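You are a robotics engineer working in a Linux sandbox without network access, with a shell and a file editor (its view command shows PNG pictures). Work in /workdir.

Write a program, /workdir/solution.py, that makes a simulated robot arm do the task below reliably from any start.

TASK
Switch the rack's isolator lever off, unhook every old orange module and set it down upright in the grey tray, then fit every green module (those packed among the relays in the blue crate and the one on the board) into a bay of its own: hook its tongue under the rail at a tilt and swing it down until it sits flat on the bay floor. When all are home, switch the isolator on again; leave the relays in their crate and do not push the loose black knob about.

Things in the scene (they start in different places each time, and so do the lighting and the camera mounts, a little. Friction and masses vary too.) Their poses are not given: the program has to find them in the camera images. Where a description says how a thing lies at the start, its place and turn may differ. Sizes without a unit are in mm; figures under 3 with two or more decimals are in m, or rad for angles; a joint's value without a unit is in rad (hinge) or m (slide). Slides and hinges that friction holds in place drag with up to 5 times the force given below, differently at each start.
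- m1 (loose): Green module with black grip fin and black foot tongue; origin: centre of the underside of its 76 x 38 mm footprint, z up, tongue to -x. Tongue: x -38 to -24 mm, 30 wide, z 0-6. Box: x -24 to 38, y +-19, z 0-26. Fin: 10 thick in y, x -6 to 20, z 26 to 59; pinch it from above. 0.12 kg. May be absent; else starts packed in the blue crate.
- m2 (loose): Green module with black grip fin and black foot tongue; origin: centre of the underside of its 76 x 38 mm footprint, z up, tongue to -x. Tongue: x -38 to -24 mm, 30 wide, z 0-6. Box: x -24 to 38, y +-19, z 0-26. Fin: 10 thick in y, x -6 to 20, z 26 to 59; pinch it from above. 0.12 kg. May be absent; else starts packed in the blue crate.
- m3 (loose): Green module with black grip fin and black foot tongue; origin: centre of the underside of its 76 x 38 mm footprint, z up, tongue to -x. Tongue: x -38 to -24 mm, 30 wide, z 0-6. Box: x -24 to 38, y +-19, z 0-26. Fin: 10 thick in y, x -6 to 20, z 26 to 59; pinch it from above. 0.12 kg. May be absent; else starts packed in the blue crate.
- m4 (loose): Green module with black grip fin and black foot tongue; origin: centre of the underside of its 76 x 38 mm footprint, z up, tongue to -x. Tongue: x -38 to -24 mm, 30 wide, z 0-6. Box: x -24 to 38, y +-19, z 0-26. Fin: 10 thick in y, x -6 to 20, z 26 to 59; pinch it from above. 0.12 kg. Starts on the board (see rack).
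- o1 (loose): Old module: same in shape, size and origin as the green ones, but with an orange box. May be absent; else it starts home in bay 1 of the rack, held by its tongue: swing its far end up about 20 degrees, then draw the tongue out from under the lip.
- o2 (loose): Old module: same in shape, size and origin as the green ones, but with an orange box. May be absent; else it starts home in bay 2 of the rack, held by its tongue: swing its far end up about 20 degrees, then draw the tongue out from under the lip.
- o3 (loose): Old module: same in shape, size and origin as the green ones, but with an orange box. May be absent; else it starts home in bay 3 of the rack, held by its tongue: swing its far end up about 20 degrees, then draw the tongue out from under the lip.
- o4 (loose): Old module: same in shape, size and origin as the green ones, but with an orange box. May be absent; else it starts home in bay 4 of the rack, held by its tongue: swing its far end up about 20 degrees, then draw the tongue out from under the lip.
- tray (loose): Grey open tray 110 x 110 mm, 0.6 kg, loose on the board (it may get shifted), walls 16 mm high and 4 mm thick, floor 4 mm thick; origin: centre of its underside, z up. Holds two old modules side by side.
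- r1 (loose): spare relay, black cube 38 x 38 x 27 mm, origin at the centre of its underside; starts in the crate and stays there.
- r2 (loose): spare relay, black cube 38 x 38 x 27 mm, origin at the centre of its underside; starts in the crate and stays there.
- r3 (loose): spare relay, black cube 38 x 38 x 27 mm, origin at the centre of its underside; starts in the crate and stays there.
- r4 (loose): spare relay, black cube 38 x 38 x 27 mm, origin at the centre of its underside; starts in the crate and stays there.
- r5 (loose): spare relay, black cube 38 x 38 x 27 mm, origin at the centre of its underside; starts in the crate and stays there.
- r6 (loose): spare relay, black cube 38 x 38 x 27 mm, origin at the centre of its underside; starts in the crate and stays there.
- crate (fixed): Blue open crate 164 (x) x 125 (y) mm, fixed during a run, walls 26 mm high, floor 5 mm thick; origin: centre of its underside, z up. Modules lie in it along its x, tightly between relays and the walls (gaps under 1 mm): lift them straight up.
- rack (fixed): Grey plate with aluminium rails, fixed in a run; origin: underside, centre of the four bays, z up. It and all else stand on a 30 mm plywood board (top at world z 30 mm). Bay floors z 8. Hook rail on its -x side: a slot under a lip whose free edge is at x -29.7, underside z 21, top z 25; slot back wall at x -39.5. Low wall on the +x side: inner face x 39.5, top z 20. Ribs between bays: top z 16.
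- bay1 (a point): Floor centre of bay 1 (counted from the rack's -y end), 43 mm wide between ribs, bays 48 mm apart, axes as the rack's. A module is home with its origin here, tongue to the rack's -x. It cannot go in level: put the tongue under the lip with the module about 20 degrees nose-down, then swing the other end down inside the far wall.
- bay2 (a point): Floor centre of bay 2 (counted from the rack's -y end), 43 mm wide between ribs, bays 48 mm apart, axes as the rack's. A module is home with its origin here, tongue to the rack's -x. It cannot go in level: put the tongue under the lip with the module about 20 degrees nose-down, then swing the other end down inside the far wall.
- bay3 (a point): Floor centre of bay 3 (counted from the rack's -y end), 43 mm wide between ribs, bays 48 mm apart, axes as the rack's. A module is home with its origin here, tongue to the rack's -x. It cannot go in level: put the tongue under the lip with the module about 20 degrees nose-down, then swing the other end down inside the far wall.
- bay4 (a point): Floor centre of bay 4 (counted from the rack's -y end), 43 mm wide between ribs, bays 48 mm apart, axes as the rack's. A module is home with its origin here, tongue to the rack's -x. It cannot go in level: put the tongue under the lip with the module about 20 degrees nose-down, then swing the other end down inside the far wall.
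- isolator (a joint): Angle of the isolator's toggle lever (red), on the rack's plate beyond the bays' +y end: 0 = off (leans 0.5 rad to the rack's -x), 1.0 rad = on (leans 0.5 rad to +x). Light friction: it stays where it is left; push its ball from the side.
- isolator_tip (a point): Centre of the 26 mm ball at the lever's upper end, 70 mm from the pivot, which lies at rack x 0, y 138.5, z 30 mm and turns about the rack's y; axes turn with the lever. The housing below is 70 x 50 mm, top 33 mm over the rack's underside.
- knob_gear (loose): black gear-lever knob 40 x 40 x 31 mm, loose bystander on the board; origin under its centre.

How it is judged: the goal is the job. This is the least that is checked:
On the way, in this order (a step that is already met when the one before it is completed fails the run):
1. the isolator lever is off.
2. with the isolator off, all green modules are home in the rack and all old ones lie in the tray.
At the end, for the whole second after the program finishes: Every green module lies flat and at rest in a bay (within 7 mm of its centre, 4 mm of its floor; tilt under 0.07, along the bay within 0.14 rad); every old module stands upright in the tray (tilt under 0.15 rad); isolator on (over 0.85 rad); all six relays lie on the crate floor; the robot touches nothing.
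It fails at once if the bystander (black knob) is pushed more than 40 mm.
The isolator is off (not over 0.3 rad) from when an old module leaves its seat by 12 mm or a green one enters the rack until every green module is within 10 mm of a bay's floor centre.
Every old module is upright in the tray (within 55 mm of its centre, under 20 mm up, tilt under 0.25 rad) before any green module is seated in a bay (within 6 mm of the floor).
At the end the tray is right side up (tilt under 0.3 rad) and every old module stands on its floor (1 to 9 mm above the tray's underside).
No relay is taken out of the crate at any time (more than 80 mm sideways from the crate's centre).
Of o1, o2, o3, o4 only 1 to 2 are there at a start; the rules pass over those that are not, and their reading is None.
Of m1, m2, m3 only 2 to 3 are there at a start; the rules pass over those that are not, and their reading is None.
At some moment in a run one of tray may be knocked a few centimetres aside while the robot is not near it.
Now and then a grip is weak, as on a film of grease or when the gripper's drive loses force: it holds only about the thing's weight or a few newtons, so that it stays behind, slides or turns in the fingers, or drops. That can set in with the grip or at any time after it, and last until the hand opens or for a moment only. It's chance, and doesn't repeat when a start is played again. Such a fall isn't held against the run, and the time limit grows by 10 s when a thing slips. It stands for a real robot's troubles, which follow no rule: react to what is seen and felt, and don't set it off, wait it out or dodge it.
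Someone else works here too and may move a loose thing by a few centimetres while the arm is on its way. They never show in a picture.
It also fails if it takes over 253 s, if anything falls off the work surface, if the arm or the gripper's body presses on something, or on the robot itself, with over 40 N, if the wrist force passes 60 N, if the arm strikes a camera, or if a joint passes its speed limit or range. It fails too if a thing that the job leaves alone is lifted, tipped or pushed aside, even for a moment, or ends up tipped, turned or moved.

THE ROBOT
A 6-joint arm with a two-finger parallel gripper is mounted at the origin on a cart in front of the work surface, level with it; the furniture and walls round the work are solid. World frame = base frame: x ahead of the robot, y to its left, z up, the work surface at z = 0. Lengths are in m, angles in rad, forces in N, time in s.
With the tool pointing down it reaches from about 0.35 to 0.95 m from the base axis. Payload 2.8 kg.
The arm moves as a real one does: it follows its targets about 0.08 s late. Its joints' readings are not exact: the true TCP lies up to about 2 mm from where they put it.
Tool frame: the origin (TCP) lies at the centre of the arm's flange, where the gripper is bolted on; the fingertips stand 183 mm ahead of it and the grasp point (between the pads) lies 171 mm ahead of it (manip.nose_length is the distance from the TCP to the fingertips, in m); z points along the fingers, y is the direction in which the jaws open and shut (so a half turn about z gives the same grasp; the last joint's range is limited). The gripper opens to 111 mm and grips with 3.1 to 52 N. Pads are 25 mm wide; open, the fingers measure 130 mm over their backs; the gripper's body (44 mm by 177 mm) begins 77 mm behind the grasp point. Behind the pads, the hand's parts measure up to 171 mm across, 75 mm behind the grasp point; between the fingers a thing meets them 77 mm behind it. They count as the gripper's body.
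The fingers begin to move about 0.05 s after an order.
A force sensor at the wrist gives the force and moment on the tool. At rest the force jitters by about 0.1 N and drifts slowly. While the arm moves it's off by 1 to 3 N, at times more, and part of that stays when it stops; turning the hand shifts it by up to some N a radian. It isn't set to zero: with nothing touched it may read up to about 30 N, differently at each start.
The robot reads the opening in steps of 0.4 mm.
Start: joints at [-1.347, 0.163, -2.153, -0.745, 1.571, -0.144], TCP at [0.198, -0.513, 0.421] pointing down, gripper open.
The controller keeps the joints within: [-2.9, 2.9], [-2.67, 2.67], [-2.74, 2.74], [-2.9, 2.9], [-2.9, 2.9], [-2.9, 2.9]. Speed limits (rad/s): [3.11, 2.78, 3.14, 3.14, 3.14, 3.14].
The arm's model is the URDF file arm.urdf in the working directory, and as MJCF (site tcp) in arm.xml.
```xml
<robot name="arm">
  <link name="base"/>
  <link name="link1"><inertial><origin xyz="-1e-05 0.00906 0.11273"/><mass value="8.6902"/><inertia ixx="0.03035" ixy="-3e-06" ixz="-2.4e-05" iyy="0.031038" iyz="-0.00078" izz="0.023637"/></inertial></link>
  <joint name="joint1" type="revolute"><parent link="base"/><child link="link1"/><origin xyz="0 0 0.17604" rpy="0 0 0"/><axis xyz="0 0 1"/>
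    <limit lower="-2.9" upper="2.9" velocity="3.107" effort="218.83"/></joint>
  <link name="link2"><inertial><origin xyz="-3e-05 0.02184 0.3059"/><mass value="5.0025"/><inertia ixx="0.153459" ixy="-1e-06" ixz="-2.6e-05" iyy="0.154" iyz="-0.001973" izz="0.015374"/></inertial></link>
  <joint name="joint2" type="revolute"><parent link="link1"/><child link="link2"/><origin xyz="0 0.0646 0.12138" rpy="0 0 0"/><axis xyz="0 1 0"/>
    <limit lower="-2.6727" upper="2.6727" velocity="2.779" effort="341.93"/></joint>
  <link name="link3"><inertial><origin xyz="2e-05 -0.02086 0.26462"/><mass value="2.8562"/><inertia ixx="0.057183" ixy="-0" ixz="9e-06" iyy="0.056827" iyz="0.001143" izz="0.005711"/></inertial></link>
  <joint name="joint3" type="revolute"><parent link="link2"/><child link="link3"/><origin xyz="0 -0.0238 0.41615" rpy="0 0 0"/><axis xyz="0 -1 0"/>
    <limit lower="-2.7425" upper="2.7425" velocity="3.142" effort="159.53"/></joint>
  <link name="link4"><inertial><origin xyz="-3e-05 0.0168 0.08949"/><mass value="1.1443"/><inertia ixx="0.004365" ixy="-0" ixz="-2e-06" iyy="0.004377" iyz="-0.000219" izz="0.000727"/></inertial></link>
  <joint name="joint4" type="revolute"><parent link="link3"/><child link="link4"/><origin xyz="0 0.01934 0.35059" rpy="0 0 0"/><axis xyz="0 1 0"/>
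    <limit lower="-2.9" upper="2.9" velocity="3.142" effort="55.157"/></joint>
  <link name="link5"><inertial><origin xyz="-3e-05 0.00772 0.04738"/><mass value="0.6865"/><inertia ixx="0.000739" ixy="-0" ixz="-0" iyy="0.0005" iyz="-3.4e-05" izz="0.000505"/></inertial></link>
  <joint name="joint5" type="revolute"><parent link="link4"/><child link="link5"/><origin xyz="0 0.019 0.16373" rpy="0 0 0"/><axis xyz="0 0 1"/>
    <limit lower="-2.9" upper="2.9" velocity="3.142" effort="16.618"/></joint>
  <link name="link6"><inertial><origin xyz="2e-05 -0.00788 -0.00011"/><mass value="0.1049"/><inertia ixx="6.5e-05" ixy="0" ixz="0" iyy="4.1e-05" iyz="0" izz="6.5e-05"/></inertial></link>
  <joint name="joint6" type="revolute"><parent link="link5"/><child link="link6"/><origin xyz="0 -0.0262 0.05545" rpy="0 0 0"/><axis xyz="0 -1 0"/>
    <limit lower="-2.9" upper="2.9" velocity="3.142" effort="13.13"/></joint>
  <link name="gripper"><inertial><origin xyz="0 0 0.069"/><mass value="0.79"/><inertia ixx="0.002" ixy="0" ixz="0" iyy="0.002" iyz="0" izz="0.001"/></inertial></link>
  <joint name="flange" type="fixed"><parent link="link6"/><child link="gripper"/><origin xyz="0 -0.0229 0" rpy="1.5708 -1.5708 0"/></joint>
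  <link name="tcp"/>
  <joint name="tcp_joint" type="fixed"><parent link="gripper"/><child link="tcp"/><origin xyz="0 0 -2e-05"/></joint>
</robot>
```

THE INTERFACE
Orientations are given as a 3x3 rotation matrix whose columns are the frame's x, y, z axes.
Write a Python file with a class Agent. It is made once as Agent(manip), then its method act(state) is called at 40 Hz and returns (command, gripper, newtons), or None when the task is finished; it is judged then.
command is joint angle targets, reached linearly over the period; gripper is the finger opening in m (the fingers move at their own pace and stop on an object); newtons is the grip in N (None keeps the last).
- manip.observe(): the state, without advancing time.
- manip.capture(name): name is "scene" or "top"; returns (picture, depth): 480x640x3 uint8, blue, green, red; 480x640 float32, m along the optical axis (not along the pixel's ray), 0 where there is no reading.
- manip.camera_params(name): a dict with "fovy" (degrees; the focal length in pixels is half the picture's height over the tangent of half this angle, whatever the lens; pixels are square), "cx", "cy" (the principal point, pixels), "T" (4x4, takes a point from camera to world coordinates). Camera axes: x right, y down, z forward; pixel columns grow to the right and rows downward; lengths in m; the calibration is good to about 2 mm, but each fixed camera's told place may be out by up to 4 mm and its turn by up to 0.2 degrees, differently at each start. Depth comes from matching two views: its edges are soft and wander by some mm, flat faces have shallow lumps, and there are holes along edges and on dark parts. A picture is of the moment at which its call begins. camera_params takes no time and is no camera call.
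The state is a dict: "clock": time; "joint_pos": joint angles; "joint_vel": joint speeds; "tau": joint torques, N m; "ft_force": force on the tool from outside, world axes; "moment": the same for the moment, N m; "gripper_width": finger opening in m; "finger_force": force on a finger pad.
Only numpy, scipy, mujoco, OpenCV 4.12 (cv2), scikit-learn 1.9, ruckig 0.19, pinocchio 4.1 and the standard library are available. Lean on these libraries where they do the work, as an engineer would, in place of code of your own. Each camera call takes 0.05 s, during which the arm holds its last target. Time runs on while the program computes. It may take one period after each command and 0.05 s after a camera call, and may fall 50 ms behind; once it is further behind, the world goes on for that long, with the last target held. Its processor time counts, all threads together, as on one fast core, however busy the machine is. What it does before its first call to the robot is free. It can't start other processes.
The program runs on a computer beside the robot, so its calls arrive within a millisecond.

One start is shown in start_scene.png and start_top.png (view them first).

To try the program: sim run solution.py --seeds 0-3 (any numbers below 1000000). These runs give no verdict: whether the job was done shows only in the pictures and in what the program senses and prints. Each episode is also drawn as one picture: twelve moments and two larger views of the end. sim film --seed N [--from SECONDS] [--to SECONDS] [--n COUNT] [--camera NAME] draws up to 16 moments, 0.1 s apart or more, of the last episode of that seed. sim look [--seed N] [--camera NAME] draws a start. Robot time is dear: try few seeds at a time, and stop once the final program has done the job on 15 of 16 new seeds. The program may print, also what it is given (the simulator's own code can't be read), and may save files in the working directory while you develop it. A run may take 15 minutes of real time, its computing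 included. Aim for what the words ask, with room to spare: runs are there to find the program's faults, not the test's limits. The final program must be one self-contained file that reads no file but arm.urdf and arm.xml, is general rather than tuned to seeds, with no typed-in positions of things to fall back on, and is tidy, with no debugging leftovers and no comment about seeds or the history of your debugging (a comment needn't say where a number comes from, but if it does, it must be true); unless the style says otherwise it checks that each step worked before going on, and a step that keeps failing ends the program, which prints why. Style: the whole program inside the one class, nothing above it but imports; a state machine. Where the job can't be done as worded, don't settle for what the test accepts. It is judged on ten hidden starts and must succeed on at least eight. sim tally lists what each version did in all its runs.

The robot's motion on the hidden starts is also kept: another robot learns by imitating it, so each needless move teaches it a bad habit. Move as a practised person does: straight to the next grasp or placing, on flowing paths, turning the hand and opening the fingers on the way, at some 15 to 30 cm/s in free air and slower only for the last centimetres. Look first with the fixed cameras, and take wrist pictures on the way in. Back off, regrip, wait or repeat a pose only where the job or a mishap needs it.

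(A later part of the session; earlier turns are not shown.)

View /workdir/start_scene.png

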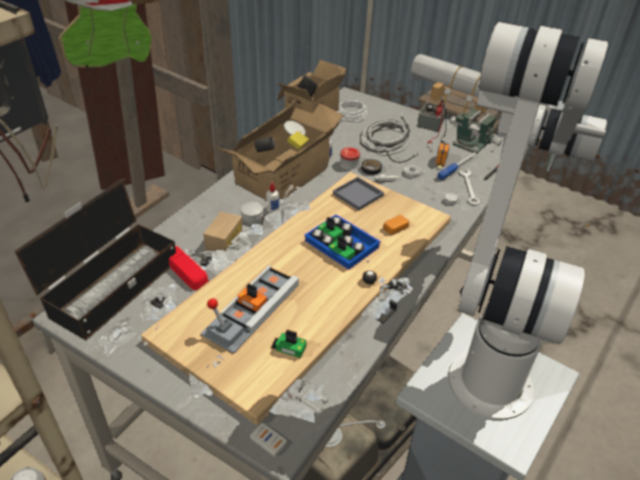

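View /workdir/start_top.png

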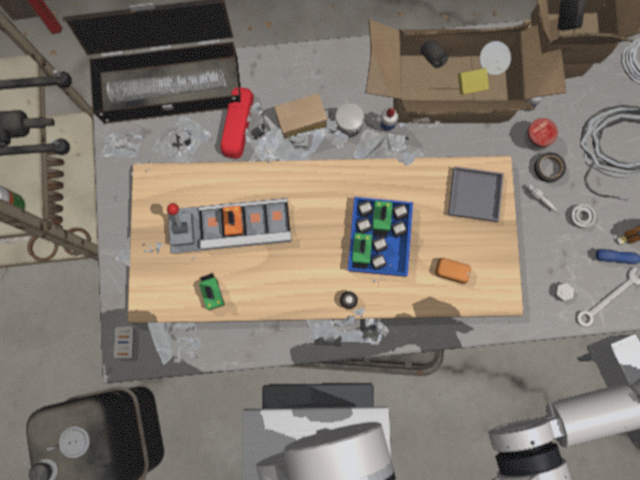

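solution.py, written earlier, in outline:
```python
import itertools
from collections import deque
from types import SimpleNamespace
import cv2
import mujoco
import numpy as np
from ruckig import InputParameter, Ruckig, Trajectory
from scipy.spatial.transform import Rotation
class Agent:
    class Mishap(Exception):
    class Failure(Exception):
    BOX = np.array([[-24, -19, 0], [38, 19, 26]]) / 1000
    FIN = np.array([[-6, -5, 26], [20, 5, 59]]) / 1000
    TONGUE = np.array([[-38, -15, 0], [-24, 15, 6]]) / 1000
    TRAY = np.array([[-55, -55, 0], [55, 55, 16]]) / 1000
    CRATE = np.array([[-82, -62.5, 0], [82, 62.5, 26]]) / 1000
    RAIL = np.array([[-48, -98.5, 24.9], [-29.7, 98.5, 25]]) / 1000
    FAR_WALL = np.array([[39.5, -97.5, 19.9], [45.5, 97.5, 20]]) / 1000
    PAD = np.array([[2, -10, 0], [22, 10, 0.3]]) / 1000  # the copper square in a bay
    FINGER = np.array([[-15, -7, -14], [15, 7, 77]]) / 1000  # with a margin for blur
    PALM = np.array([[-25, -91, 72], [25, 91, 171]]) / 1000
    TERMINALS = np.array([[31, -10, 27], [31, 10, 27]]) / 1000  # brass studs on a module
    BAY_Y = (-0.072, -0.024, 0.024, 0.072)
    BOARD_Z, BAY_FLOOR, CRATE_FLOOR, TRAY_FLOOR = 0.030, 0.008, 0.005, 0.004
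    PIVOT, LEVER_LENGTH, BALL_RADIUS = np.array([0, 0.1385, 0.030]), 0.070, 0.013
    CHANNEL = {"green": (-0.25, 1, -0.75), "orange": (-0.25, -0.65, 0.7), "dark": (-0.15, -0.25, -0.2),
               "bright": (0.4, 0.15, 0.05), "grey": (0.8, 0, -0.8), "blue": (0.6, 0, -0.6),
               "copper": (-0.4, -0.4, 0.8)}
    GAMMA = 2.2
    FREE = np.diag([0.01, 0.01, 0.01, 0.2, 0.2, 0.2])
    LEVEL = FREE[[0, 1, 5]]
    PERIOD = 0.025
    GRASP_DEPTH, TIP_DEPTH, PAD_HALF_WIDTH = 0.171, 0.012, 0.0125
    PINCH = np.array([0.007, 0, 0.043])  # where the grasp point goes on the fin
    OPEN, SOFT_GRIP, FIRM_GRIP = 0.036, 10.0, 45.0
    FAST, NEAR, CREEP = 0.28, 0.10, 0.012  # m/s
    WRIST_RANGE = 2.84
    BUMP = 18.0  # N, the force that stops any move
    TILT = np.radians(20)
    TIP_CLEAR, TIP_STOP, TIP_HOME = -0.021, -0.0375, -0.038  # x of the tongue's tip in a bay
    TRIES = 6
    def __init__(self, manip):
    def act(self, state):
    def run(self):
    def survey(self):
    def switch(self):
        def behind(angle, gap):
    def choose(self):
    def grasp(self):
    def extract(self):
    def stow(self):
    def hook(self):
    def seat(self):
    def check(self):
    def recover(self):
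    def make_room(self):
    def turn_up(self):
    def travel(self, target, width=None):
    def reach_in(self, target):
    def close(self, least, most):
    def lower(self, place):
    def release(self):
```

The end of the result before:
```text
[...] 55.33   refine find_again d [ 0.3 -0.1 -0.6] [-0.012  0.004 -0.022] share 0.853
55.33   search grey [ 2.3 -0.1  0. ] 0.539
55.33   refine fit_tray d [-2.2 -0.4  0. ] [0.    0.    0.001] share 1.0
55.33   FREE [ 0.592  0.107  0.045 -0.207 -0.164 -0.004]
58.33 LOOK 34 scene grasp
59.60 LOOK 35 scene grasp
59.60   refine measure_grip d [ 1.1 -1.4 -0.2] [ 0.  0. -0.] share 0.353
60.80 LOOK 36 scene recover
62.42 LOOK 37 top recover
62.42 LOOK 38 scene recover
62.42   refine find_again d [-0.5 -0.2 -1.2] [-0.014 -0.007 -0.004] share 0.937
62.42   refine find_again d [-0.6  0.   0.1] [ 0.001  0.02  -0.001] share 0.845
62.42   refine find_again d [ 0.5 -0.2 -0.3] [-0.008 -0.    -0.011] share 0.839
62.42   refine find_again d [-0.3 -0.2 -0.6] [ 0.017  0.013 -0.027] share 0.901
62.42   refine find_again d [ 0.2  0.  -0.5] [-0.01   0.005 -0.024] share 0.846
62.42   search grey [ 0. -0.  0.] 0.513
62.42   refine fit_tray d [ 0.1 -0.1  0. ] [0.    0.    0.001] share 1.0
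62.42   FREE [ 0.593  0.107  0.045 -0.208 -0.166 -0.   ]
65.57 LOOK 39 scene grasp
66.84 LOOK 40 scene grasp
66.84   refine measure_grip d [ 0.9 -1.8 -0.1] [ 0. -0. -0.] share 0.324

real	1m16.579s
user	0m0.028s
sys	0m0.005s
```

```bash
cd /workdir; cat > f.py <<'E'
import pickle,sys,numpy as np
d=pickle.load(open('logs/%s.pkl'%sys.argv[1],'rb')); a,b=map(float,sys.argv[2:4]); k=int(sys.argv[4]) if len(sys.argv)>4 else 1
np.set_printoptions(suppress=True,linewidth=200)
for l in d['log'][::k]:
    s=l['st']
    if a<=s['clock']<=b: print('%.2f %-22s'%(s['clock'],l['name']),(l['hand'][:3]*1e3).round(1),'p%.3f'%l['hand'][4],'e',((l['sp']-l['hand'])[:3]*1e3).round(1),'F',(s['ft_force']-l['tare']).round(1),'w%.1f f%.1f'%(s['gripper_width']*1e3,s['finger_force']))
E
cat > p.py <<'E'
import pickle,sys,numpy as np,cv2
from solution import *
def agent(p):
    a=Agent(None); a.cameras=p['cams']; a.modules=p['modules']; a.grip=p['grip']; a.rack=p['rack']; a.tray=p['tray']; a.crate=p['crate']; a.board=p['board']; a.bias=p['bias']
    a.module=next((m for m,c in zip(a.modules,p['cur']) if c),None)
    v=SimpleNamespace(camera=p['cams'][p['name']],image=p['im'].astype(np.float32),depth=p['depth'].astype(np.float32),hand=p['hand'],joints=p['joints'],width=p['width'])
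    return a,v
def tile(a,v,pose,txt,parts=None,z=5):
    im=cv2.resize(v.image.astype(np.uint8),None,fx=z,fy=z,interpolation=cv2.INTER_CUBIC)
    pts,n,c=a.outline(v,pose,parts or a.shape(a.module.colour),a.blockers(v,a.module),0)
    for u in (a.project(v,a.apply(pose,pts))+.5)*z: cv2.circle(im,tuple(u.astype(int)),1,(255,0,255),-1)
    u=(a.project(v,pose[:3,3]+(0,0,.035))*z).astype(int); t=cv2.getRectSubPix(im,(400,400),(float(u[0]),float(u[1])))
    cv2.putText(t,txt,(3,15),0,.55,(0,0,255),2); return t
def sheet(ims,n=4):
    while len(ims)%n: ims.append(ims[0]*0)
    cv2.imwrite('o.png',np.vstack([np.hstack(ims[i:i+n]) for i in range(0,len(ims),n)]))
if __name__=='__main__':
    d=pickle.load(open('logs/%s.pkl'%sys.argv[1],'rb')); ims=[]
    for i in map(int,sys.argv[2:]):
        p=d['pics'][i]; a,v=agent(p)
        ims.append(tile(a,v,v.hand@a.grip if a.grip is not None else a.module.pose,'%d %s %.1f'%(i,p['by'],p['t'])))
    sheet(ims)
E
python f.py 269854 4.9 5.9 2; echo; python f.py 269854 7.6 10 2; echo;  python f.py 269854 18.2 20.5;echo;  python f.py 269854 28.4 29.9 2; python p.py 269854 3 4 5 6 7 8 9 10 14 15 16 20
```

View /workdir/o.png

```text
4.94 switch                 [628.5 268.  125. ] p0.001 e [-6.6  1.3  0.5] F [ 0.8 -0.7  2.3] w0.4 f1.0
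4.99 switch                 [624.3 268.8 125. ] p0.001 e [-4.6  0.9  0.5] F [ 1.1 -0.9 -0.4] w0.4 f1.0
5.04 switch/feel/feel       [620.9 269.4 124.9] p0.002 e [-2.4  0.5  0.5] F [ 0.5 -1.1 -2.6] w0.4 f1.1
5.09 switch/feel/feel       [618.8 269.9 125. ] p0.002 e [-1.   0.2  0.4] F [ 0.2 -0.9 -3.1] w0.4 f1.2
5.14 switch/feel/feel       [617.7 270.1 125.1] p0.001 e [-0.7  0.1  0.3] F [ 0.  -1.5 -3.3] w0.4 f1.2
5.19 switch/feel/feel       [617.2 270.2 125.2] p0.001 e [-1.1  0.2  0.3] F [ 0.5 -1.6 -2.4] w0.4 f1.2
5.24 switch/feel/feel       [616.6 270.3 125. ] p0.001 e [-1.5  0.4  0.4] F [ 1.  -0.8 -1.7] w0.4 f1.1
5.29 switch/feel/feel       [615.8 270.4 124.8] p0.001 e [-1.8  0.4  0.6] F [ 1.2 -0.4 -1.8] w0.4 f1.1
5.34 switch/feel/feel       [614.9 270.5 124.7] p0.001 e [-1.8  0.5  0.7] F [ 1.1  0.1 -2.4] w0.4 f1.1
5.39 switch/feel/feel       [613.8 270.7 124.7] p0.001 e [-1.7  0.5  0.7] F [ 1.1 -0.1 -2.9] w0.4 f1.3
5.44 switch/feel/feel       [612.8 270.8 124.8] p0.001 e [-1.7  0.6  0.7] F [ 1.  -1.  -2.6] w0.4 f1.4
5.49 switch/feel/feel       [611.9 271.  124.9] p0.001 e [-1.7  0.6  0.5] F [ 1.4 -1.4 -2.8] w0.4 f1.4
5.54 switch/feel/feel       [610.9 271.2 125.1] p0.001 e [-1.8  0.6  0.4] F [ 1.5 -1.3 -3.1] w0.4 f1.5
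5.59 switch/feel/feel       [610.  271.4 125.2] p0.000 e [-1.8  0.6  0.2] F [ 0.9 -1.  -3.1] w0.4 f1.5
5.64 switch/feel/feel       [609.1 271.6 125.3] p0.000 e [-1.8  0.6  0.1] F [ 1.2 -1.2 -3.5] w0.4 f1.6
5.69 switch                 [607.9 271.8 125.5] p-0.001 e [ 0.3  0.2 -0.1] F [ 14.7  -2.2 -13.3] w0.4 f7.9
5.74 switch                 [607.9 271.7 125.6] p-0.001 e [ 0.7  0.2 -0.2] F [ 15.4  -1.4 -15.6] w0.4 f7.9
5.79 switch                 [607.9 271.7 125.6] p-0.001 e [ 1.6 -0.  -0.2] F [ 15.3  -1.5 -15.5] w0.4 f7.9
5.84 switch                 [607.9 271.7 125.6] p-0.001 e [ 3.1 -0.3 -0.2] F [ 15.4  -1.4 -15.7] w0.4 f7.9
5.89 switch                 [607.9 271.7 125.6] p-0.001 e [ 4.7 -0.6 -0.2] F [ 15.   -1.3 -15.7] w0.4 f7.9

7.64 grasp/reach_in         [600.4 156.6 122.1] p0.002 e [ 0.3  0.1 -8.6] F [-0.3  0.6 -0.5] w36.1 f0.0
7.69 grasp/reach_in         [600.6 156.6 117.4] p0.001 e [ 0.1  0.1 -9. ] F [-0.7  1.2  0.1] w36.1 f0.0
7.74 grasp/reach_in         [600.7 156.6 112.7] p0.000 e [-0.   0.1 -9.3] F [-0.5  1.3 -0. ] w36.1 f0.0
7.79 grasp/reach_in         [600.8 156.6 108. ] p0.000 e [-0.1  0.1 -9.5] F [-0.1  1.3  0. ] w36.1 f0.0
7.84 grasp/reach_in         [600.8 156.6 103. ] p-0.000 e [-0.1  0.1 -9.4] F [0.2 1.1 0.2] w36.1 f0.0
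7.89 grasp/reach_in         [600.8 156.6  98.1] p-0.000 e [-0.1  0.1 -8.8] F [0.4 1.4 0.2] w36.1 f0.0
7.94 grasp/reach_in         [600.6 156.6  93.1] p0.000 e [ 0.   0.1 -7.4] F [-0.7  1.1  0.3] w36.1 f0.0
7.99 grasp/reach_in         [600.4 156.6  88.4] p0.001 e [ 0.2  0.1 -5.2] F [-1.2  0.2 -0.6] w36.1 f0.0
8.04 grasp/close            [600.2 156.6  84.3] p0.002 e [ 0.5  0.2 -2.5] F [ 0.3  0.5 -0.3] w36.1 f0.0
8.09 grasp/close            [599.9 156.5  81.3] p0.003 e [ 0.8  0.2 -0.1] F [0.2 0.7 0.2] w36.1 f0.0
8.14 grasp/close            [599.8 156.5  79.7] p0.004 e [0.9 0.2 1.3] F [-0.   0.1  0. ] w33.2 f0.0
8.19 grasp/close            [600.  156.5  79.4] p0.003 e [0.7 0.2 1.6] F [0.3 0.3 0.2] w28.5 f0.0
8.24 grasp/close            [600.2 156.6  79.6] p0.002 e [0.5 0.2 1.4] F [0.1 0.1 0.6] w22.7 f0.0
8.29 grasp/close            [600.2 156.6  79.6] p0.002 e [0.5 0.2 1.4] F [0.1 0.2 0.3] w16.6 f0.0
8.34 grasp/close            [600.2 156.6  79.6] p0.002 e [0.5 0.1 1.4] F [0.2 1.8 1.7] w10.5 f0.9
8.39 grasp/close            [600.2 156.6  79.6] p0.002 e [0.4 0.2 1.4] F [ 0.1 -0.1  1.6] w9.7 f45.0
8.49 extract                [600.4 157.5  79.6] p0.002 e [0.4 0.2 1.4] F [0.3 0.  1.3] w9.7 f45.0
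8.54 extract                [600.4 157.5  79.6] p0.002 e [0.4 0.2 1.5] F [0.2 0.1 1.5] w9.7 f45.0
8.59 extract                [600.5 157.6  79.7] p0.002 e [0.1 0.2 1.6] F [ 0.3  0.2 -1.5] w9.7 f45.0
8.64 extract                [600.7 157.6  80.2] p-0.001 e [-0.4  0.2  1.6] F [ 0.2 -0.5 -1.2] w9.7 f45.0
8.69 extract                [600.8 157.5  81.2] p-0.008 e [-1.1  0.3  1.3] F [ 0.3  0.3 -1.2] w9.7 f45.0
8.74 extract                [601.  156.8  82.7] p-0.020 e [-1.8  1.1  0.4] F [-2.7  1.2 -1.2] w9.7 f45.0
8.79 extract                [600.5 156.2  84.2] p-0.033 e [-1.9  1.8 -0.3] F [-5.   1.9 -2.4] w9.7 f45.0
8.84 extract                [599.8 155.7  85.5] p-0.048 e [-1.8  2.3 -0.9] F [-7.3  2.1 -2.9] w9.7 f45.0
8.89 extract                [599.1 155.6  86.5] p-0.065 e [-1.7  2.5 -1.2] F [-7.1  1.8 -2.7] w9.7 f45.0
8.94 extract                [598.4 155.7  87.2] p-0.081 e [-1.7  2.5 -1.2] F [-7.3  1.8 -2.8] w9.7 f45.0
8.99 extract                [597.8 155.8  87.8] p-0.098 e [-1.8  2.5 -1.1] F [-6.   1.6 -1.8] w9.7 f45.0
9.04 extract                [598.  155.6  89.1] p-0.117 e [-2.6  2.7 -1.7] F [-0.   1.3 -1.1] w9.7 f45.0
9.09 extract                [598.1 155.5  90.4] p-0.136 e [-3.4  2.9 -2.4] F [-0.   0.3 -0.7] w9.7 f45.0
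9.14 extract                [597.6 155.5  91.2] p-0.153 e [-3.5  3.  -2.5] F [ 0.9  0.6 -0.8] w9.7 f45.0
9.19 extract                [596.9 155.5  91.9] p-0.170 e [-3.6  3.2 -2.6] F [ 0.6 -0.7 -1.1] w9.7 f45.0
9.24 extract                [596.2 155.5  92.5] p-0.186 e [-3.6  3.2 -2.6] F [ 0.4  0.3 -1.4] w9.7 f45.0
9.29 extract                [595.5 155.6  93.2] p-0.203 e [-3.6  3.2 -2.7] F [ 1.  -0.  -1.6] w9.7 f45.0
9.34 extract                [594.8 155.7  93.8] p-0.220 e [-3.6  3.2 -2.7] F [ 1.1  0.4 -1.4] w9.7 f45.0
9.39 extract                [594.1 155.8  94.4] p-0.236 e [-3.6  3.2 -2.7] F [-0.2  0.1 -1. ] w9.7 f45.0
9.44 extract                [593.4 155.9  95. ] p-0.253 e [-3.7  3.2 -2.7] F [ 0.1  0.5 -0.5] w9.7 f45.0
9.49 extract                [592.6 156.   95.5] p-0.269 e [-3.6  3.2 -2.7] F [ 0.4  0.4 -2.1] w9.7 f45.0
9.54 extract                [591.8 156.1  96. ] p-0.286 e [-3.6  3.2 -2.7] F [ 1.6  0.4 -3.8] w9.7 f45.0
9.59 extract                [591.1 156.3  96.4] p-0.302 e [-3.5  3.1 -2.7] F [ 2.4  0.3 -3.2] w9.7 f45.0
9.64 extract                [590.3 156.3  96.7] p-0.318 e [-3.2  3.1 -2.7] F [ 2.3 -0.7 -2.5] w9.7 f45.0
9.69 extract                [589.5 156.4  96.8] p-0.331 e [-2.3  3.  -2.5] F [ 0.7 -0.1 -1.3] w9.7 f45.0
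9.74 extract                [588.7 156.6  96.4] p-0.340 e [-0.7  2.7 -2. ] F [ 0.1  0.1 -1.3] w9.7 f45.0
9.79 extract                [588.5 156.6  95.7] p-0.345 e [ 1.3  2.3 -1.3] F [-0.1  0.3 -1.4] w9.7 f45.0
9.84 extract                [588.3 156.5  94.8] p-0.346 e [ 3.7  1.9 -0.3] F [ 0.7  0.3 -0.7] w9.7 f45.0
9.89 extract                [588.2 156.4  94.2] p-0.346 e [6.3 1.5 0.3] F [-1.1 -0.  -0.7] w9.7 f45.0
9.94 extract                [590.  156.8  95.2] p-0.349 e [ 6.8  0.7 -0.7] F [-0.4  0.6 -2.4] w9.7 f45.0
9.99 stow/travel            [593.2 157.3  96.7] p-0.354 e [ 5.6 -0.2 -2. ] F [-0.4  1.  -1.5] w9.7 f45.0

18.22 hook/lower/lower       [607.2 156.7 120.8] p-0.286 e [ -7.8   0.3 -10.1] F [-1.  -1.3 -0.3] w9.7 f45.0
18.24 hook/lower/lower       [605.3 157.  118.1] p-0.301 e [-6.3  0.1 -8. ] F [-1.7 -0.9 -1.3] w9.7 f45.0
18.27 hook/lower/lower       [603.5 157.2 115.2] p-0.313 e [-4.8 -0.1 -5.6] F [-0.4 -0.1 -1.2] w9.7 f45.0
18.29 hook/lower/lower       [601.9 157.5 112.3] p-0.322 e [-3.2 -0.3 -3.2] F [ 0.2 -0.  -0.5] w9.7 f45.0
18.32 hook/lower/lower       [600.5 157.6 109.4] p-0.328 e [-1.8 -0.5 -1. ] F [-0.7  0.5 -1.2] w9.7 f45.0
18.34 hook/lower/lower       [599.3 157.7 107. ] p-0.331 e [-0.7 -0.6  0.6] F [-0.8  0.2 -1.1] w9.7 f45.0
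18.37 hook/lower/lower       [598.7 157.8 105.2] p-0.333 e [-0.  -0.7  1.5] F [-0.5  0.  -0.8] w9.7 f45.0
18.39 hook/lower/lower       [598.4 157.8 104.1] p-0.335 e [ 0.2 -0.7  1.5] F [-0.2  0.5 -1.2] w9.7 f45.0
18.42 hook/lower/lower       [598.5 157.8 103.7] p-0.338 e [ 0.1 -0.7  0.8] F [-0.3  0.4 -1.4] w9.7 f45.0
18.44 hook/lower/lower       [598.8 157.8 103.9] p-0.340 e [-0.2 -0.6 -0.6] F [-0.2  0.3 -0.9] w9.7 f45.0
18.47 hook/lower/lower       [599.2 157.7 104.5] p-0.344 e [-0.6 -0.6 -2.3] F [ 0.5  0.2 -1.1] w9.7 f45.0
18.49 hook/lower/lower       [599.7 157.8 105.1] p-0.347 e [-1.  -0.6 -4. ] F [ 0.3  0.2 -0.4] w9.7 f45.0
18.52 hook/lower/lower       [600.  157.8 105.5] p-0.349 e [-1.3 -0.6 -5.5] F [ 0.   0.1 -0.2] w9.7 f45.0
18.54 hook/lower/lower       [600.2 157.8 105.6] p-0.352 e [-1.5 -0.7 -6.6] F [0.2 0.3 0.4] w9.7 f45.0
18.57 hook/lower/lower       [600.3 157.8 105.3] p-0.353 e [-1.6 -0.6 -7.1] F [0.1 0.5 0.3] w9.7 f45.0
18.59 hook/lower/lower       [600.2 157.8 104.6] p-0.353 e [-1.5 -0.6 -7.1] F [-0.1  0.5  0.2] w9.7 f45.0
18.62 hook/lower/lower/feel/feel [600.  157.7 103.5] p-0.353 e [-1.4 -0.6 -6.5] F [-0.2  0.8 -0.4] w9.7 f45.0
18.64 hook/lower/lower/feel/feel [599.7 157.6 102.2] p-0.353 e [-1.1 -0.5 -5.6] F [-0.2  0.8 -0.5] w9.7 f45.0
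18.67 hook/lower/lower/feel/feel [599.4 157.6 100.7] p-0.352 e [-0.7 -0.4 -4.5] F [ 0.1 -0.  -1.3] w9.7 f45.0
18.69 hook/lower/lower/feel/feel [599.  157.5  99.3] p-0.350 e [-0.3 -0.3 -3.4] F [-0.   0.3 -1. ] w9.7 f45.0
18.72 hook/lower/lower/feel/feel [598.6 157.4  97.9] p-0.349 e [ 0.  -0.3 -2.3] F [ 0.1  0.2 -0.9] w9.7 f45.0
18.74 hook/lower/lower/feel/feel [598.3 157.4  96.8] p-0.348 e [ 0.3 -0.2 -1.5] F [-0.  -0.  -0.5] w9.7 f45.0
18.77 hook/lower/lower/feel/feel [598.1 157.3  95.9] p-0.347 e [ 0.6 -0.2 -0.9] F [ 0.1  0.1 -0.8] w9.7 f45.0
18.79 hook/lower/lower/feel/feel [597.9 157.3  95.2] p-0.347 e [ 0.8 -0.1 -0.5] F [ 0.5  0.4 -0.7] w9.7 f45.0
18.82 hook/lower/lower/feel/feel [597.8 157.3  94.7] p-0.346 e [ 0.9 -0.1 -0.3] F [ 0.1  0.9 -0.9] w9.7 f45.0
18.84 hook/lower/lower/feel/feel [597.7 157.2  94.4] p-0.346 e [ 0.9 -0.1 -0.3] F [-0.   0.5 -1.1] w9.7 f45.0
18.87 hook/lower/lower/feel/feel [597.7 157.2  94.2] p-0.347 e [ 1.  -0.1 -0.4] F [ 0.3  0.3 -0.8] w9.7 f45.0
18.89 hook/lower/lower/feel/feel [597.7 157.2  94. ] p-0.347 e [ 1.  -0.1 -0.5] F [ 0.7  0.1 -0.6] w9.7 f45.0
18.92 hook/lower/lower/feel/feel [597.7 157.2  93.9] p-0.347 e [ 1.  -0.1 -0.6] F [ 0.6  0.1 -0.7] w9.7 f45.0
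18.94 hook/lower/lower/feel/feel [597.7 157.2  93.7] p-0.347 e [ 1.  -0.1 -0.8] F [ 0.7 -0.1 -0.5] w9.7 f45.0
18.97 hook/lower/lower/feel/feel [597.6 157.2  93.5] p-0.347 e [ 1.  -0.1 -0.9] F [ 0.4  0.2 -0.8] w9.7 f45.0
18.99 hook/lower/lower/feel/feel [597.6 157.2  93.2] p-0.347 e [ 1.1 -0.  -0.9] F [ 0.4 -0.3 -0.8] w9.7 f45.0
19.02 hook/lower/lower/feel/feel [597.5 157.2  92.9] p-0.347 e [ 1.1 -0.  -0.9] F [ 0.4 -0.3 -0.8] w9.7 f45.0
19.04 hook/lower/lower/feel/feel [597.4 157.2  92.6] p-0.347 e [ 1.2 -0.  -0.9] F [ 0.3 -0.2 -0.7] w9.7 f45.0
19.07 hook/lower/lower/feel/feel [597.3 157.1  92.2] p-0.347 e [ 1.3 -0.  -0.8] F [ 0.1 -0.1 -0.8] w9.7 f45.0
19.09 hook/lower/lower/feel/feel [597.2 157.1  91.8] p-0.347 e [ 1.4  0.  -0.7] F [ 0.3 -0.2 -0.9] w9.7 f45.0
19.12 hook/lower/lower/feel/feel [597.1 157.1  91.4] p-0.346 e [ 1.5  0.  -0.6] F [ 0.2  0.3 -0.2] w9.7 f45.0
19.14 seat                   [597.2 157.1  91.2] p-0.347 e [1.5 0.1 1. ] F [-0.3  0.   4. ] w9.7 f45.0
19.17 seat                   [597.4 157.1  91.1] p-0.348 e [1.2 0.  1.1] F [-1.4  0.3  5.5] w9.7 f45.0
19.19 seat                   [597.6 157.1  91.1] p-0.348 e [0.9 0.  1.1] F [-2.3  0.3  7. ] w9.7 f45.0
19.22 seat                   [597.7 157.2  91.1] p-0.348 e [0.6 0.  1.1] F [-1.4  0.7  5.2] w9.7 f45.0
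19.24 seat                   [597.8 157.2  91.2] p-0.349 e [0.2 0.1 1. ] F [-1.3  0.7  4.5] w9.7 f45.0
19.27 seat                   [597.8 157.2  91.2] p-0.349 e [-0.3  0.2  1. ] F [-1.   0.5  4.4] w9.7 f45.0
19.29 seat                   [597.8 157.2  91.2] p-0.349 e [-0.9  0.3  1. ] F [-1.1  0.3  4.3] w9.7 f45.0
19.32 seat                   [597.8 157.2  91.2] p-0.349 e [-1.7  0.5  1. ] F [-0.9  0.5  4.3] w9.7 f45.0
19.34 seat                   [597.8 157.2  91.2] p-0.349 e [-2.6  0.6  1. ] F [-1.1  0.3  4.2] w9.7 f45.0
19.37 seat                   [597.8 157.2  91.2] p-0.349 e [-3.5  0.8  1.1] F [-1.3 -0.   4.3] w9.7 f45.0
19.39 seat                   [597.8 157.2  91.2] p-0.349 e [-4.6  1.   1. ] F [-0.7  0.4  1.4] w9.7 f45.0
19.42 seat                   [597.9 157.2  91.5] p-0.350 e [-5.7  1.2  0.8] F [ 1.2  0.3 -0.5] w9.7 f45.0
19.44 seat                   [597.5 157.3  91.6] p-0.350 e [-6.4  1.3  0.7] F [ 0.9  0.5 -0.8] w9.7 f45.0
19.47 seat                   [596.8 157.4  91.6] p-0.351 e [-6.6  1.4  0.7] F [ 0.4  0.2 -0.5] w9.7 f45.0
19.49 seat                   [595.6 157.6  91.4] p-0.350 e [-6.3  1.4  0.9] F [ 1.  -0.  -0.4] w9.7 f45.0
19.52 seat                   [594.3 157.8  91.3] p-0.350 e [-5.9  1.4  1. ] F [ 1.6 -0.1  3.7] w9.7 f45.0
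19.54 seat                   [593.1 158.   91.3] p-0.350 e [-5.4  1.3  1.1] F [ 1.8 -0.2  4.8] w9.7 f45.0
19.57 seat/feel/feel         [591.9 158.2  91.2] p-0.351 e [-4.7  1.2  1.1] F [ 2.4 -0.4  6.1] w9.7 f45.0
19.59 seat/feel/feel         [590.9 158.5  91.2] p-0.351 e [-4.1  1.   1.2] F [2.2 0.3 6.1] w9.7 f45.0
19.62 seat/feel/feel         [589.9 158.7  91.2] p-0.350 e [-3.4  0.9  1.2] F [2.3 0.1 6.2] w9.7 f45.0
19.64 seat/feel/feel         [589.  158.9  91.2] p-0.350 e [-2.8  0.7  1.2] F [1.6 0.5 5.7] w9.7 f45.0
19.67 seat/feel/feel         [588.3 159.1  91.2] p-0.350 e [-2.4  0.5  1.2] F [1.2 0.3 4.4] w9.7 f45.0
19.69 seat/feel/feel         [587.7 159.3  91.2] p-0.349 e [-2.2  0.4  1.1] F [ 1.4 -0.3  4. ] w9.7 f45.0
19.72 seat/feel/feel         [587.2 159.4  91.2] p-0.349 e [-2.   0.4  1.1] F [ 1.1 -0.2  4. ] w9.7 f45.0
19.74 seat/feel/feel         [586.8 159.5  91.3] p-0.349 e [-1.8  0.3  1.1] F [ 1.  -0.   3.4] w9.7 f45.0
19.77 seat/feel/feel         [586.3 159.6  91.3] p-0.348 e [-1.7  0.3  1.1] F [ 1.3 -0.1  2.9] w9.7 f45.0
19.79 seat/feel/feel         [585.9 159.7  91.3] p-0.348 e [-1.5  0.3  1.1] F [0.8 0.1 2.3] w9.7 f45.0
19.82 seat/feel/feel         [585.5 159.8  91.3] p-0.348 e [-1.4  0.3  1.1] F [ 0.7 -0.3  2.2] w9.7 f45.0
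19.84 seat/feel/feel         [585.1 159.8  91.3] p-0.348 e [-1.3  0.3  1.1] F [ 0.7 -0.   1.1] w9.7 f45.0
19.87 seat/feel/feel         [584.7 159.9  91.3] p-0.348 e [-1.2  0.3  1.1] F [ 0.5 -0.4  0.7] w9.7 f45.0
19.89 seat/feel/feel         [584.3 160.   91.3] p-0.347 e [-1.1  0.3  1.1] F [0.3 0.  0.7] w9.7 f45.0
19.92 seat/feel/feel         [583.9 160.   91.3] p-0.347 e [-1.   0.2  1.1] F [ 0.7 -0.1  0.5] w9.7 f45.0
19.94 seat/feel/feel         [583.5 160.1  91.3] p-0.347 e [-0.9  0.2  1. ] F [ 0.3  0.1 -0. ] w9.7 f45.0
19.97 seat/feel/feel         [583.2 160.2  91.4] p-0.347 e [-0.9  0.2  1. ] F [ 0.4 -0.1 -0.1] w9.7 f45.0
19.99 seat/feel/feel         [582.8 160.2  91.4] p-0.347 e [-0.8  0.2  1. ] F [ 0.6  0.2 -0.3] w9.7 f45.0
20.02 seat/feel/feel         [582.5 160.3  91.4] p-0.347 e [-0.8  0.2  1. ] F [ 0.2  0.4 -1. ] w9.7 f45.0
20.04 seat/feel/feel         [582.2 160.4  91.5] p-0.347 e [-0.8  0.2  0.9] F [ 1.7  0.4 -1.1] w9.7 f45.0
20.07 seat                   [582.1 160.3  91.7] p-0.348 e [ 0.8 -0.   0.7] F [ 3.8  0.1 -1.8] w9.7 f45.0
20.09 seat                   [582.  160.2  91.9] p-0.349 e [0.9 0.  0.5] F [ 4.4 -0.3 -1.7] w9.7 f45.0
20.12 seat                   [582.  160.2  92.1] p-0.349 e [0.9 0.  0.3] F [ 3.5 -0.2 -1.4] w9.7 f45.0
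20.14 seat                   [582.  160.3  92.1] p-0.349 e [ 1.  -0.   0.2] F [ 3.2 -0.5 -1.6] w9.7 f45.0
20.17 seat                   [582.  160.3  92.2] p-0.349 e [ 1.1 -0.   0.1] F [ 2.9 -0.3 -1.3] w9.7 f45.0
20.19 seat                   [582.1 160.3  92.3] p-0.349 e [ 1.2 -0.1 -0.1] F [ 2.4 -0.2 -1.1] w9.7 f45.0
20.22 seat                   [582.1 160.3  92.6] p-0.350 e [ 1.3 -0.1 -0.5] F [ 0.8 -0.1 -1.1] w9.7 f45.0
20.24 seat                   [582.2 160.3  92.8] p-0.350 e [ 1.6 -0.2 -0.9] F [0.8 0.2 0. ] w9.7 f45.0
20.27 seat                   [582.  160.2  92.6] p-0.348 e [ 2.1 -0.2 -0.9] F [ 5.8 -0.6  0.7] w9.7 f45.0
20.29 seat                   [581.8 160.1  92.2] p-0.344 e [ 2.7 -0.1 -0.7] F [13.3 -1.4  2.1] w9.7 f45.0
20.32 recover/release        [581.9 160.2  92. ] p-0.340 e [ 1.8 -0.2  0.2] F [15.3 -3.   1.8] w9.7 f45.0
20.34 recover/release        [582.1 160.3  91.9] p-0.336 e [ 1.5 -0.4  0.4] F [15.2 -5.6 -0.2] w9.7 f45.0
20.37 recover/release        [582.2 160.6  91.9] p-0.331 e [ 1.5 -0.6  0.4] F [13.7 -5.3 -3.1] w9.7 f45.0
20.39 recover/release        [581.8 161.6  92. ] p-0.326 e [ 1.9 -1.7  0.2] F [-0.3  1.5  0. ] w10.8 f0.0
20.42 recover/release        [581.7 162.4  92.7] p-0.323 e [ 2.  -2.5 -0.4] F [0.9 0.4 0.3] w12.6 f0.0
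20.44 recover/release        [581.8 162.6  93.6] p-0.323 e [ 1.8 -2.7 -1.4] F [0.4 0.9 0.8] w14.8 f0.0
20.47 recover                [582.  162.7  94.3] p-0.324 e [ 1.6 -2.7 -2.1] F [-0.1 -0.6  0.4] w17.3 f0.0
20.49 recover                [582.1 162.7  94.7] p-0.324 e [ 1.5 -2.7 -2.4] F [ 0.1 -0.7  0.3] w20.2 f0.0

28.40 hook/lower/lower       [597.3 109.2 131.4] p-0.288 e [ -7.7   0.8 -18.4] F [-0.7 -0.9  0.5] w9.7 f35.8
28.45 hook/lower/lower       [593.5 109.6 121.1] p-0.312 e [ -4.6   0.5 -10.6] F [-1.5 -1.  -1.4] w9.7 f35.8
28.50 hook/lower/lower       [590.  110.  111.5] p-0.324 e [-1.4  0.2 -2.7] F [-1.7 -1.1 -2.2] w9.7 f35.8
28.55 hook/lower/lower       [587.7 110.2 104.7] p-0.329 e [ 0.9 -0.   2.3] F [-0.8 -0.9 -3.3] w9.7 f35.8
28.60 hook/lower/lower       [587.2 110.3 102. ] p-0.333 e [ 1.4 -0.1  2.9] F [ 0.4 -0.3 -3.1] w9.7 f35.8
28.65 hook/lower/lower       [587.9 110.2 102.6] p-0.339 e [0.8 0.  0. ] F [ 1.  -0.5 -1.3] w9.7 f35.8
28.70 hook/lower/lower       [588.9 110.2 104.4] p-0.347 e [-0.3  0.  -4. ] F [ 0.7 -0.5 -0.2] w9.7 f35.8
28.75 hook/lower/lower       [589.5 110.2 105.3] p-0.352 e [-0.9 -0.  -6.7] F [ 0.  -0.5 -0.2] w9.7 f35.8
28.80 hook/lower/lower/feel/feel [589.5 110.2 104.3] p-0.354 e [-0.8  0.  -7. ] F [ 0.5 -0.7 -0.3] w9.7 f35.8
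28.85 hook/lower/lower/feel/feel [588.9 110.1 101.9] p-0.352 e [-0.3  0.1 -5.3] F [ 0.3 -1.  -1.1] w9.7 f35.8
28.90 hook/lower/lower/feel/feel [588.1 110.   99. ] p-0.349 e [ 0.6  0.2 -3.1] F [ 0.4 -1.  -1.1] w9.7 f35.8
28.95 hook/lower/lower/feel/feel [587.4 109.9  96.7] p-0.347 e [ 1.3  0.3 -1.3] F [ 0.5 -0.2 -1.2] w9.7 f35.8
29.00 hook/lower/lower/feel/feel [586.9 109.9  95.2] p-0.345 e [ 1.7  0.3 -0.4] F [ 1.  -0.7 -0.8] w9.7 f35.8
29.05 hook/lower/lower/feel/feel [586.7 109.8  94.3] p-0.345 e [ 1.9  0.3 -0.1] F [ 0.  -0.4 -1.2] w9.7 f35.8
29.10 hook/lower/lower/feel/feel [587.1 109.9  94. ] p-0.346 e [ 1.5  0.3 -0.4] F [ 0.6 -0.6 -1. ] w9.7 f35.8
29.15 hook/lower/lower/feel/feel [587.7 109.9  93.9] p-0.347 e [ 1.   0.3 -1. ] F [ 0.7 -1.  -1. ] w9.7 f35.8
29.20 hook/lower/lower/feel/feel [588.1 109.9  93.7] p-0.348 e [ 0.6  0.2 -1.3] F [ 0.4 -1.  -0.9] w9.7 f35.8
29.25 hook/lower/lower/feel/feel [588.3 110.   93.2] p-0.349 e [ 0.4  0.2 -1.4] F [ 0.2 -0.6 -1.1] w9.7 f35.8
29.30 hook/lower/lower/feel/feel [588.4 110.   92.6] p-0.349 e [ 0.2  0.2 -1.4] F [ 0.4 -0.9  0.2] w9.7 f35.8
29.35 hook/lower/lower/feel/feel [588.6 109.9  92.2] p-0.350 e [ 0.   0.2 -1.6] F [ 0.9 -0.6  1.2] w9.7 f35.8
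29.40 hook/lower/lower/feel/feel [588.7 110.   91.5] p-0.350 e [-0.1  0.2 -1.6] F [ 0.5 -0.8  0.5] w9.7 f35.8
29.45 hook/lower/lower/feel/feel [588.7 110.   90.8] p-0.350 e [-0.1  0.2 -1.4] F [ 0.6 -0.6  0.2] w9.7 f35.8
29.50 hook/lower/lower/feel/feel [588.7 110.   90.1] p-0.349 e [-0.   0.2 -1.3] F [ 0.5 -0.1  0.2] w9.7 f35.8
29.55 hook/lower/lower/feel/feel [588.6 110.   89.4] p-0.349 e [ 0.   0.2 -1.2] F [ 0.4 -0.2 -0.3] w9.7 f35.8
29.60 hook/lower/lower/feel/feel [588.6 110.   88.7] p-0.349 e [ 0.   0.2 -1.2] F [ 0.2 -0.4 -0.5] w9.7 f35.8
29.65 hook/lower/lower/feel/feel [588.6 110.   88.1] p-0.349 e [ 0.   0.2 -1.1] F [ 0.7 -0.5 -0.8] w9.7 f35.8
29.70 hook/lower/lower/feel/feel [588.6 110.   87.5] p-0.349 e [ 0.   0.2 -0.9] F [ 1.1 -0.6 -0.8] w9.7 f35.8
29.75 hook/lower/lower/feel/feel [588.6 110.   86.9] p-0.349 e [ 0.   0.2 -0.3] F [ 0.8  0.  -0.1] w9.7 f35.8
29.80 recover/release        [588.6 109.9  86.5] p-0.349 e [ 0.1 -0.   0.1] F [-0.6 -0.4  3.2] w9.7 f35.8
29.85 recover/release        [588.7 109.9  86.5] p-0.349 e [ 0.  -0.   0.2] F [-0.8 -0.3  2.9] w9.7 f35.8
29.90 recover/release        [588.6 110.   86.4] p-0.349 e [ 0.  -0.1  0.2] F [ 0.4 -0.   0.2] w12.6 f0.0
```

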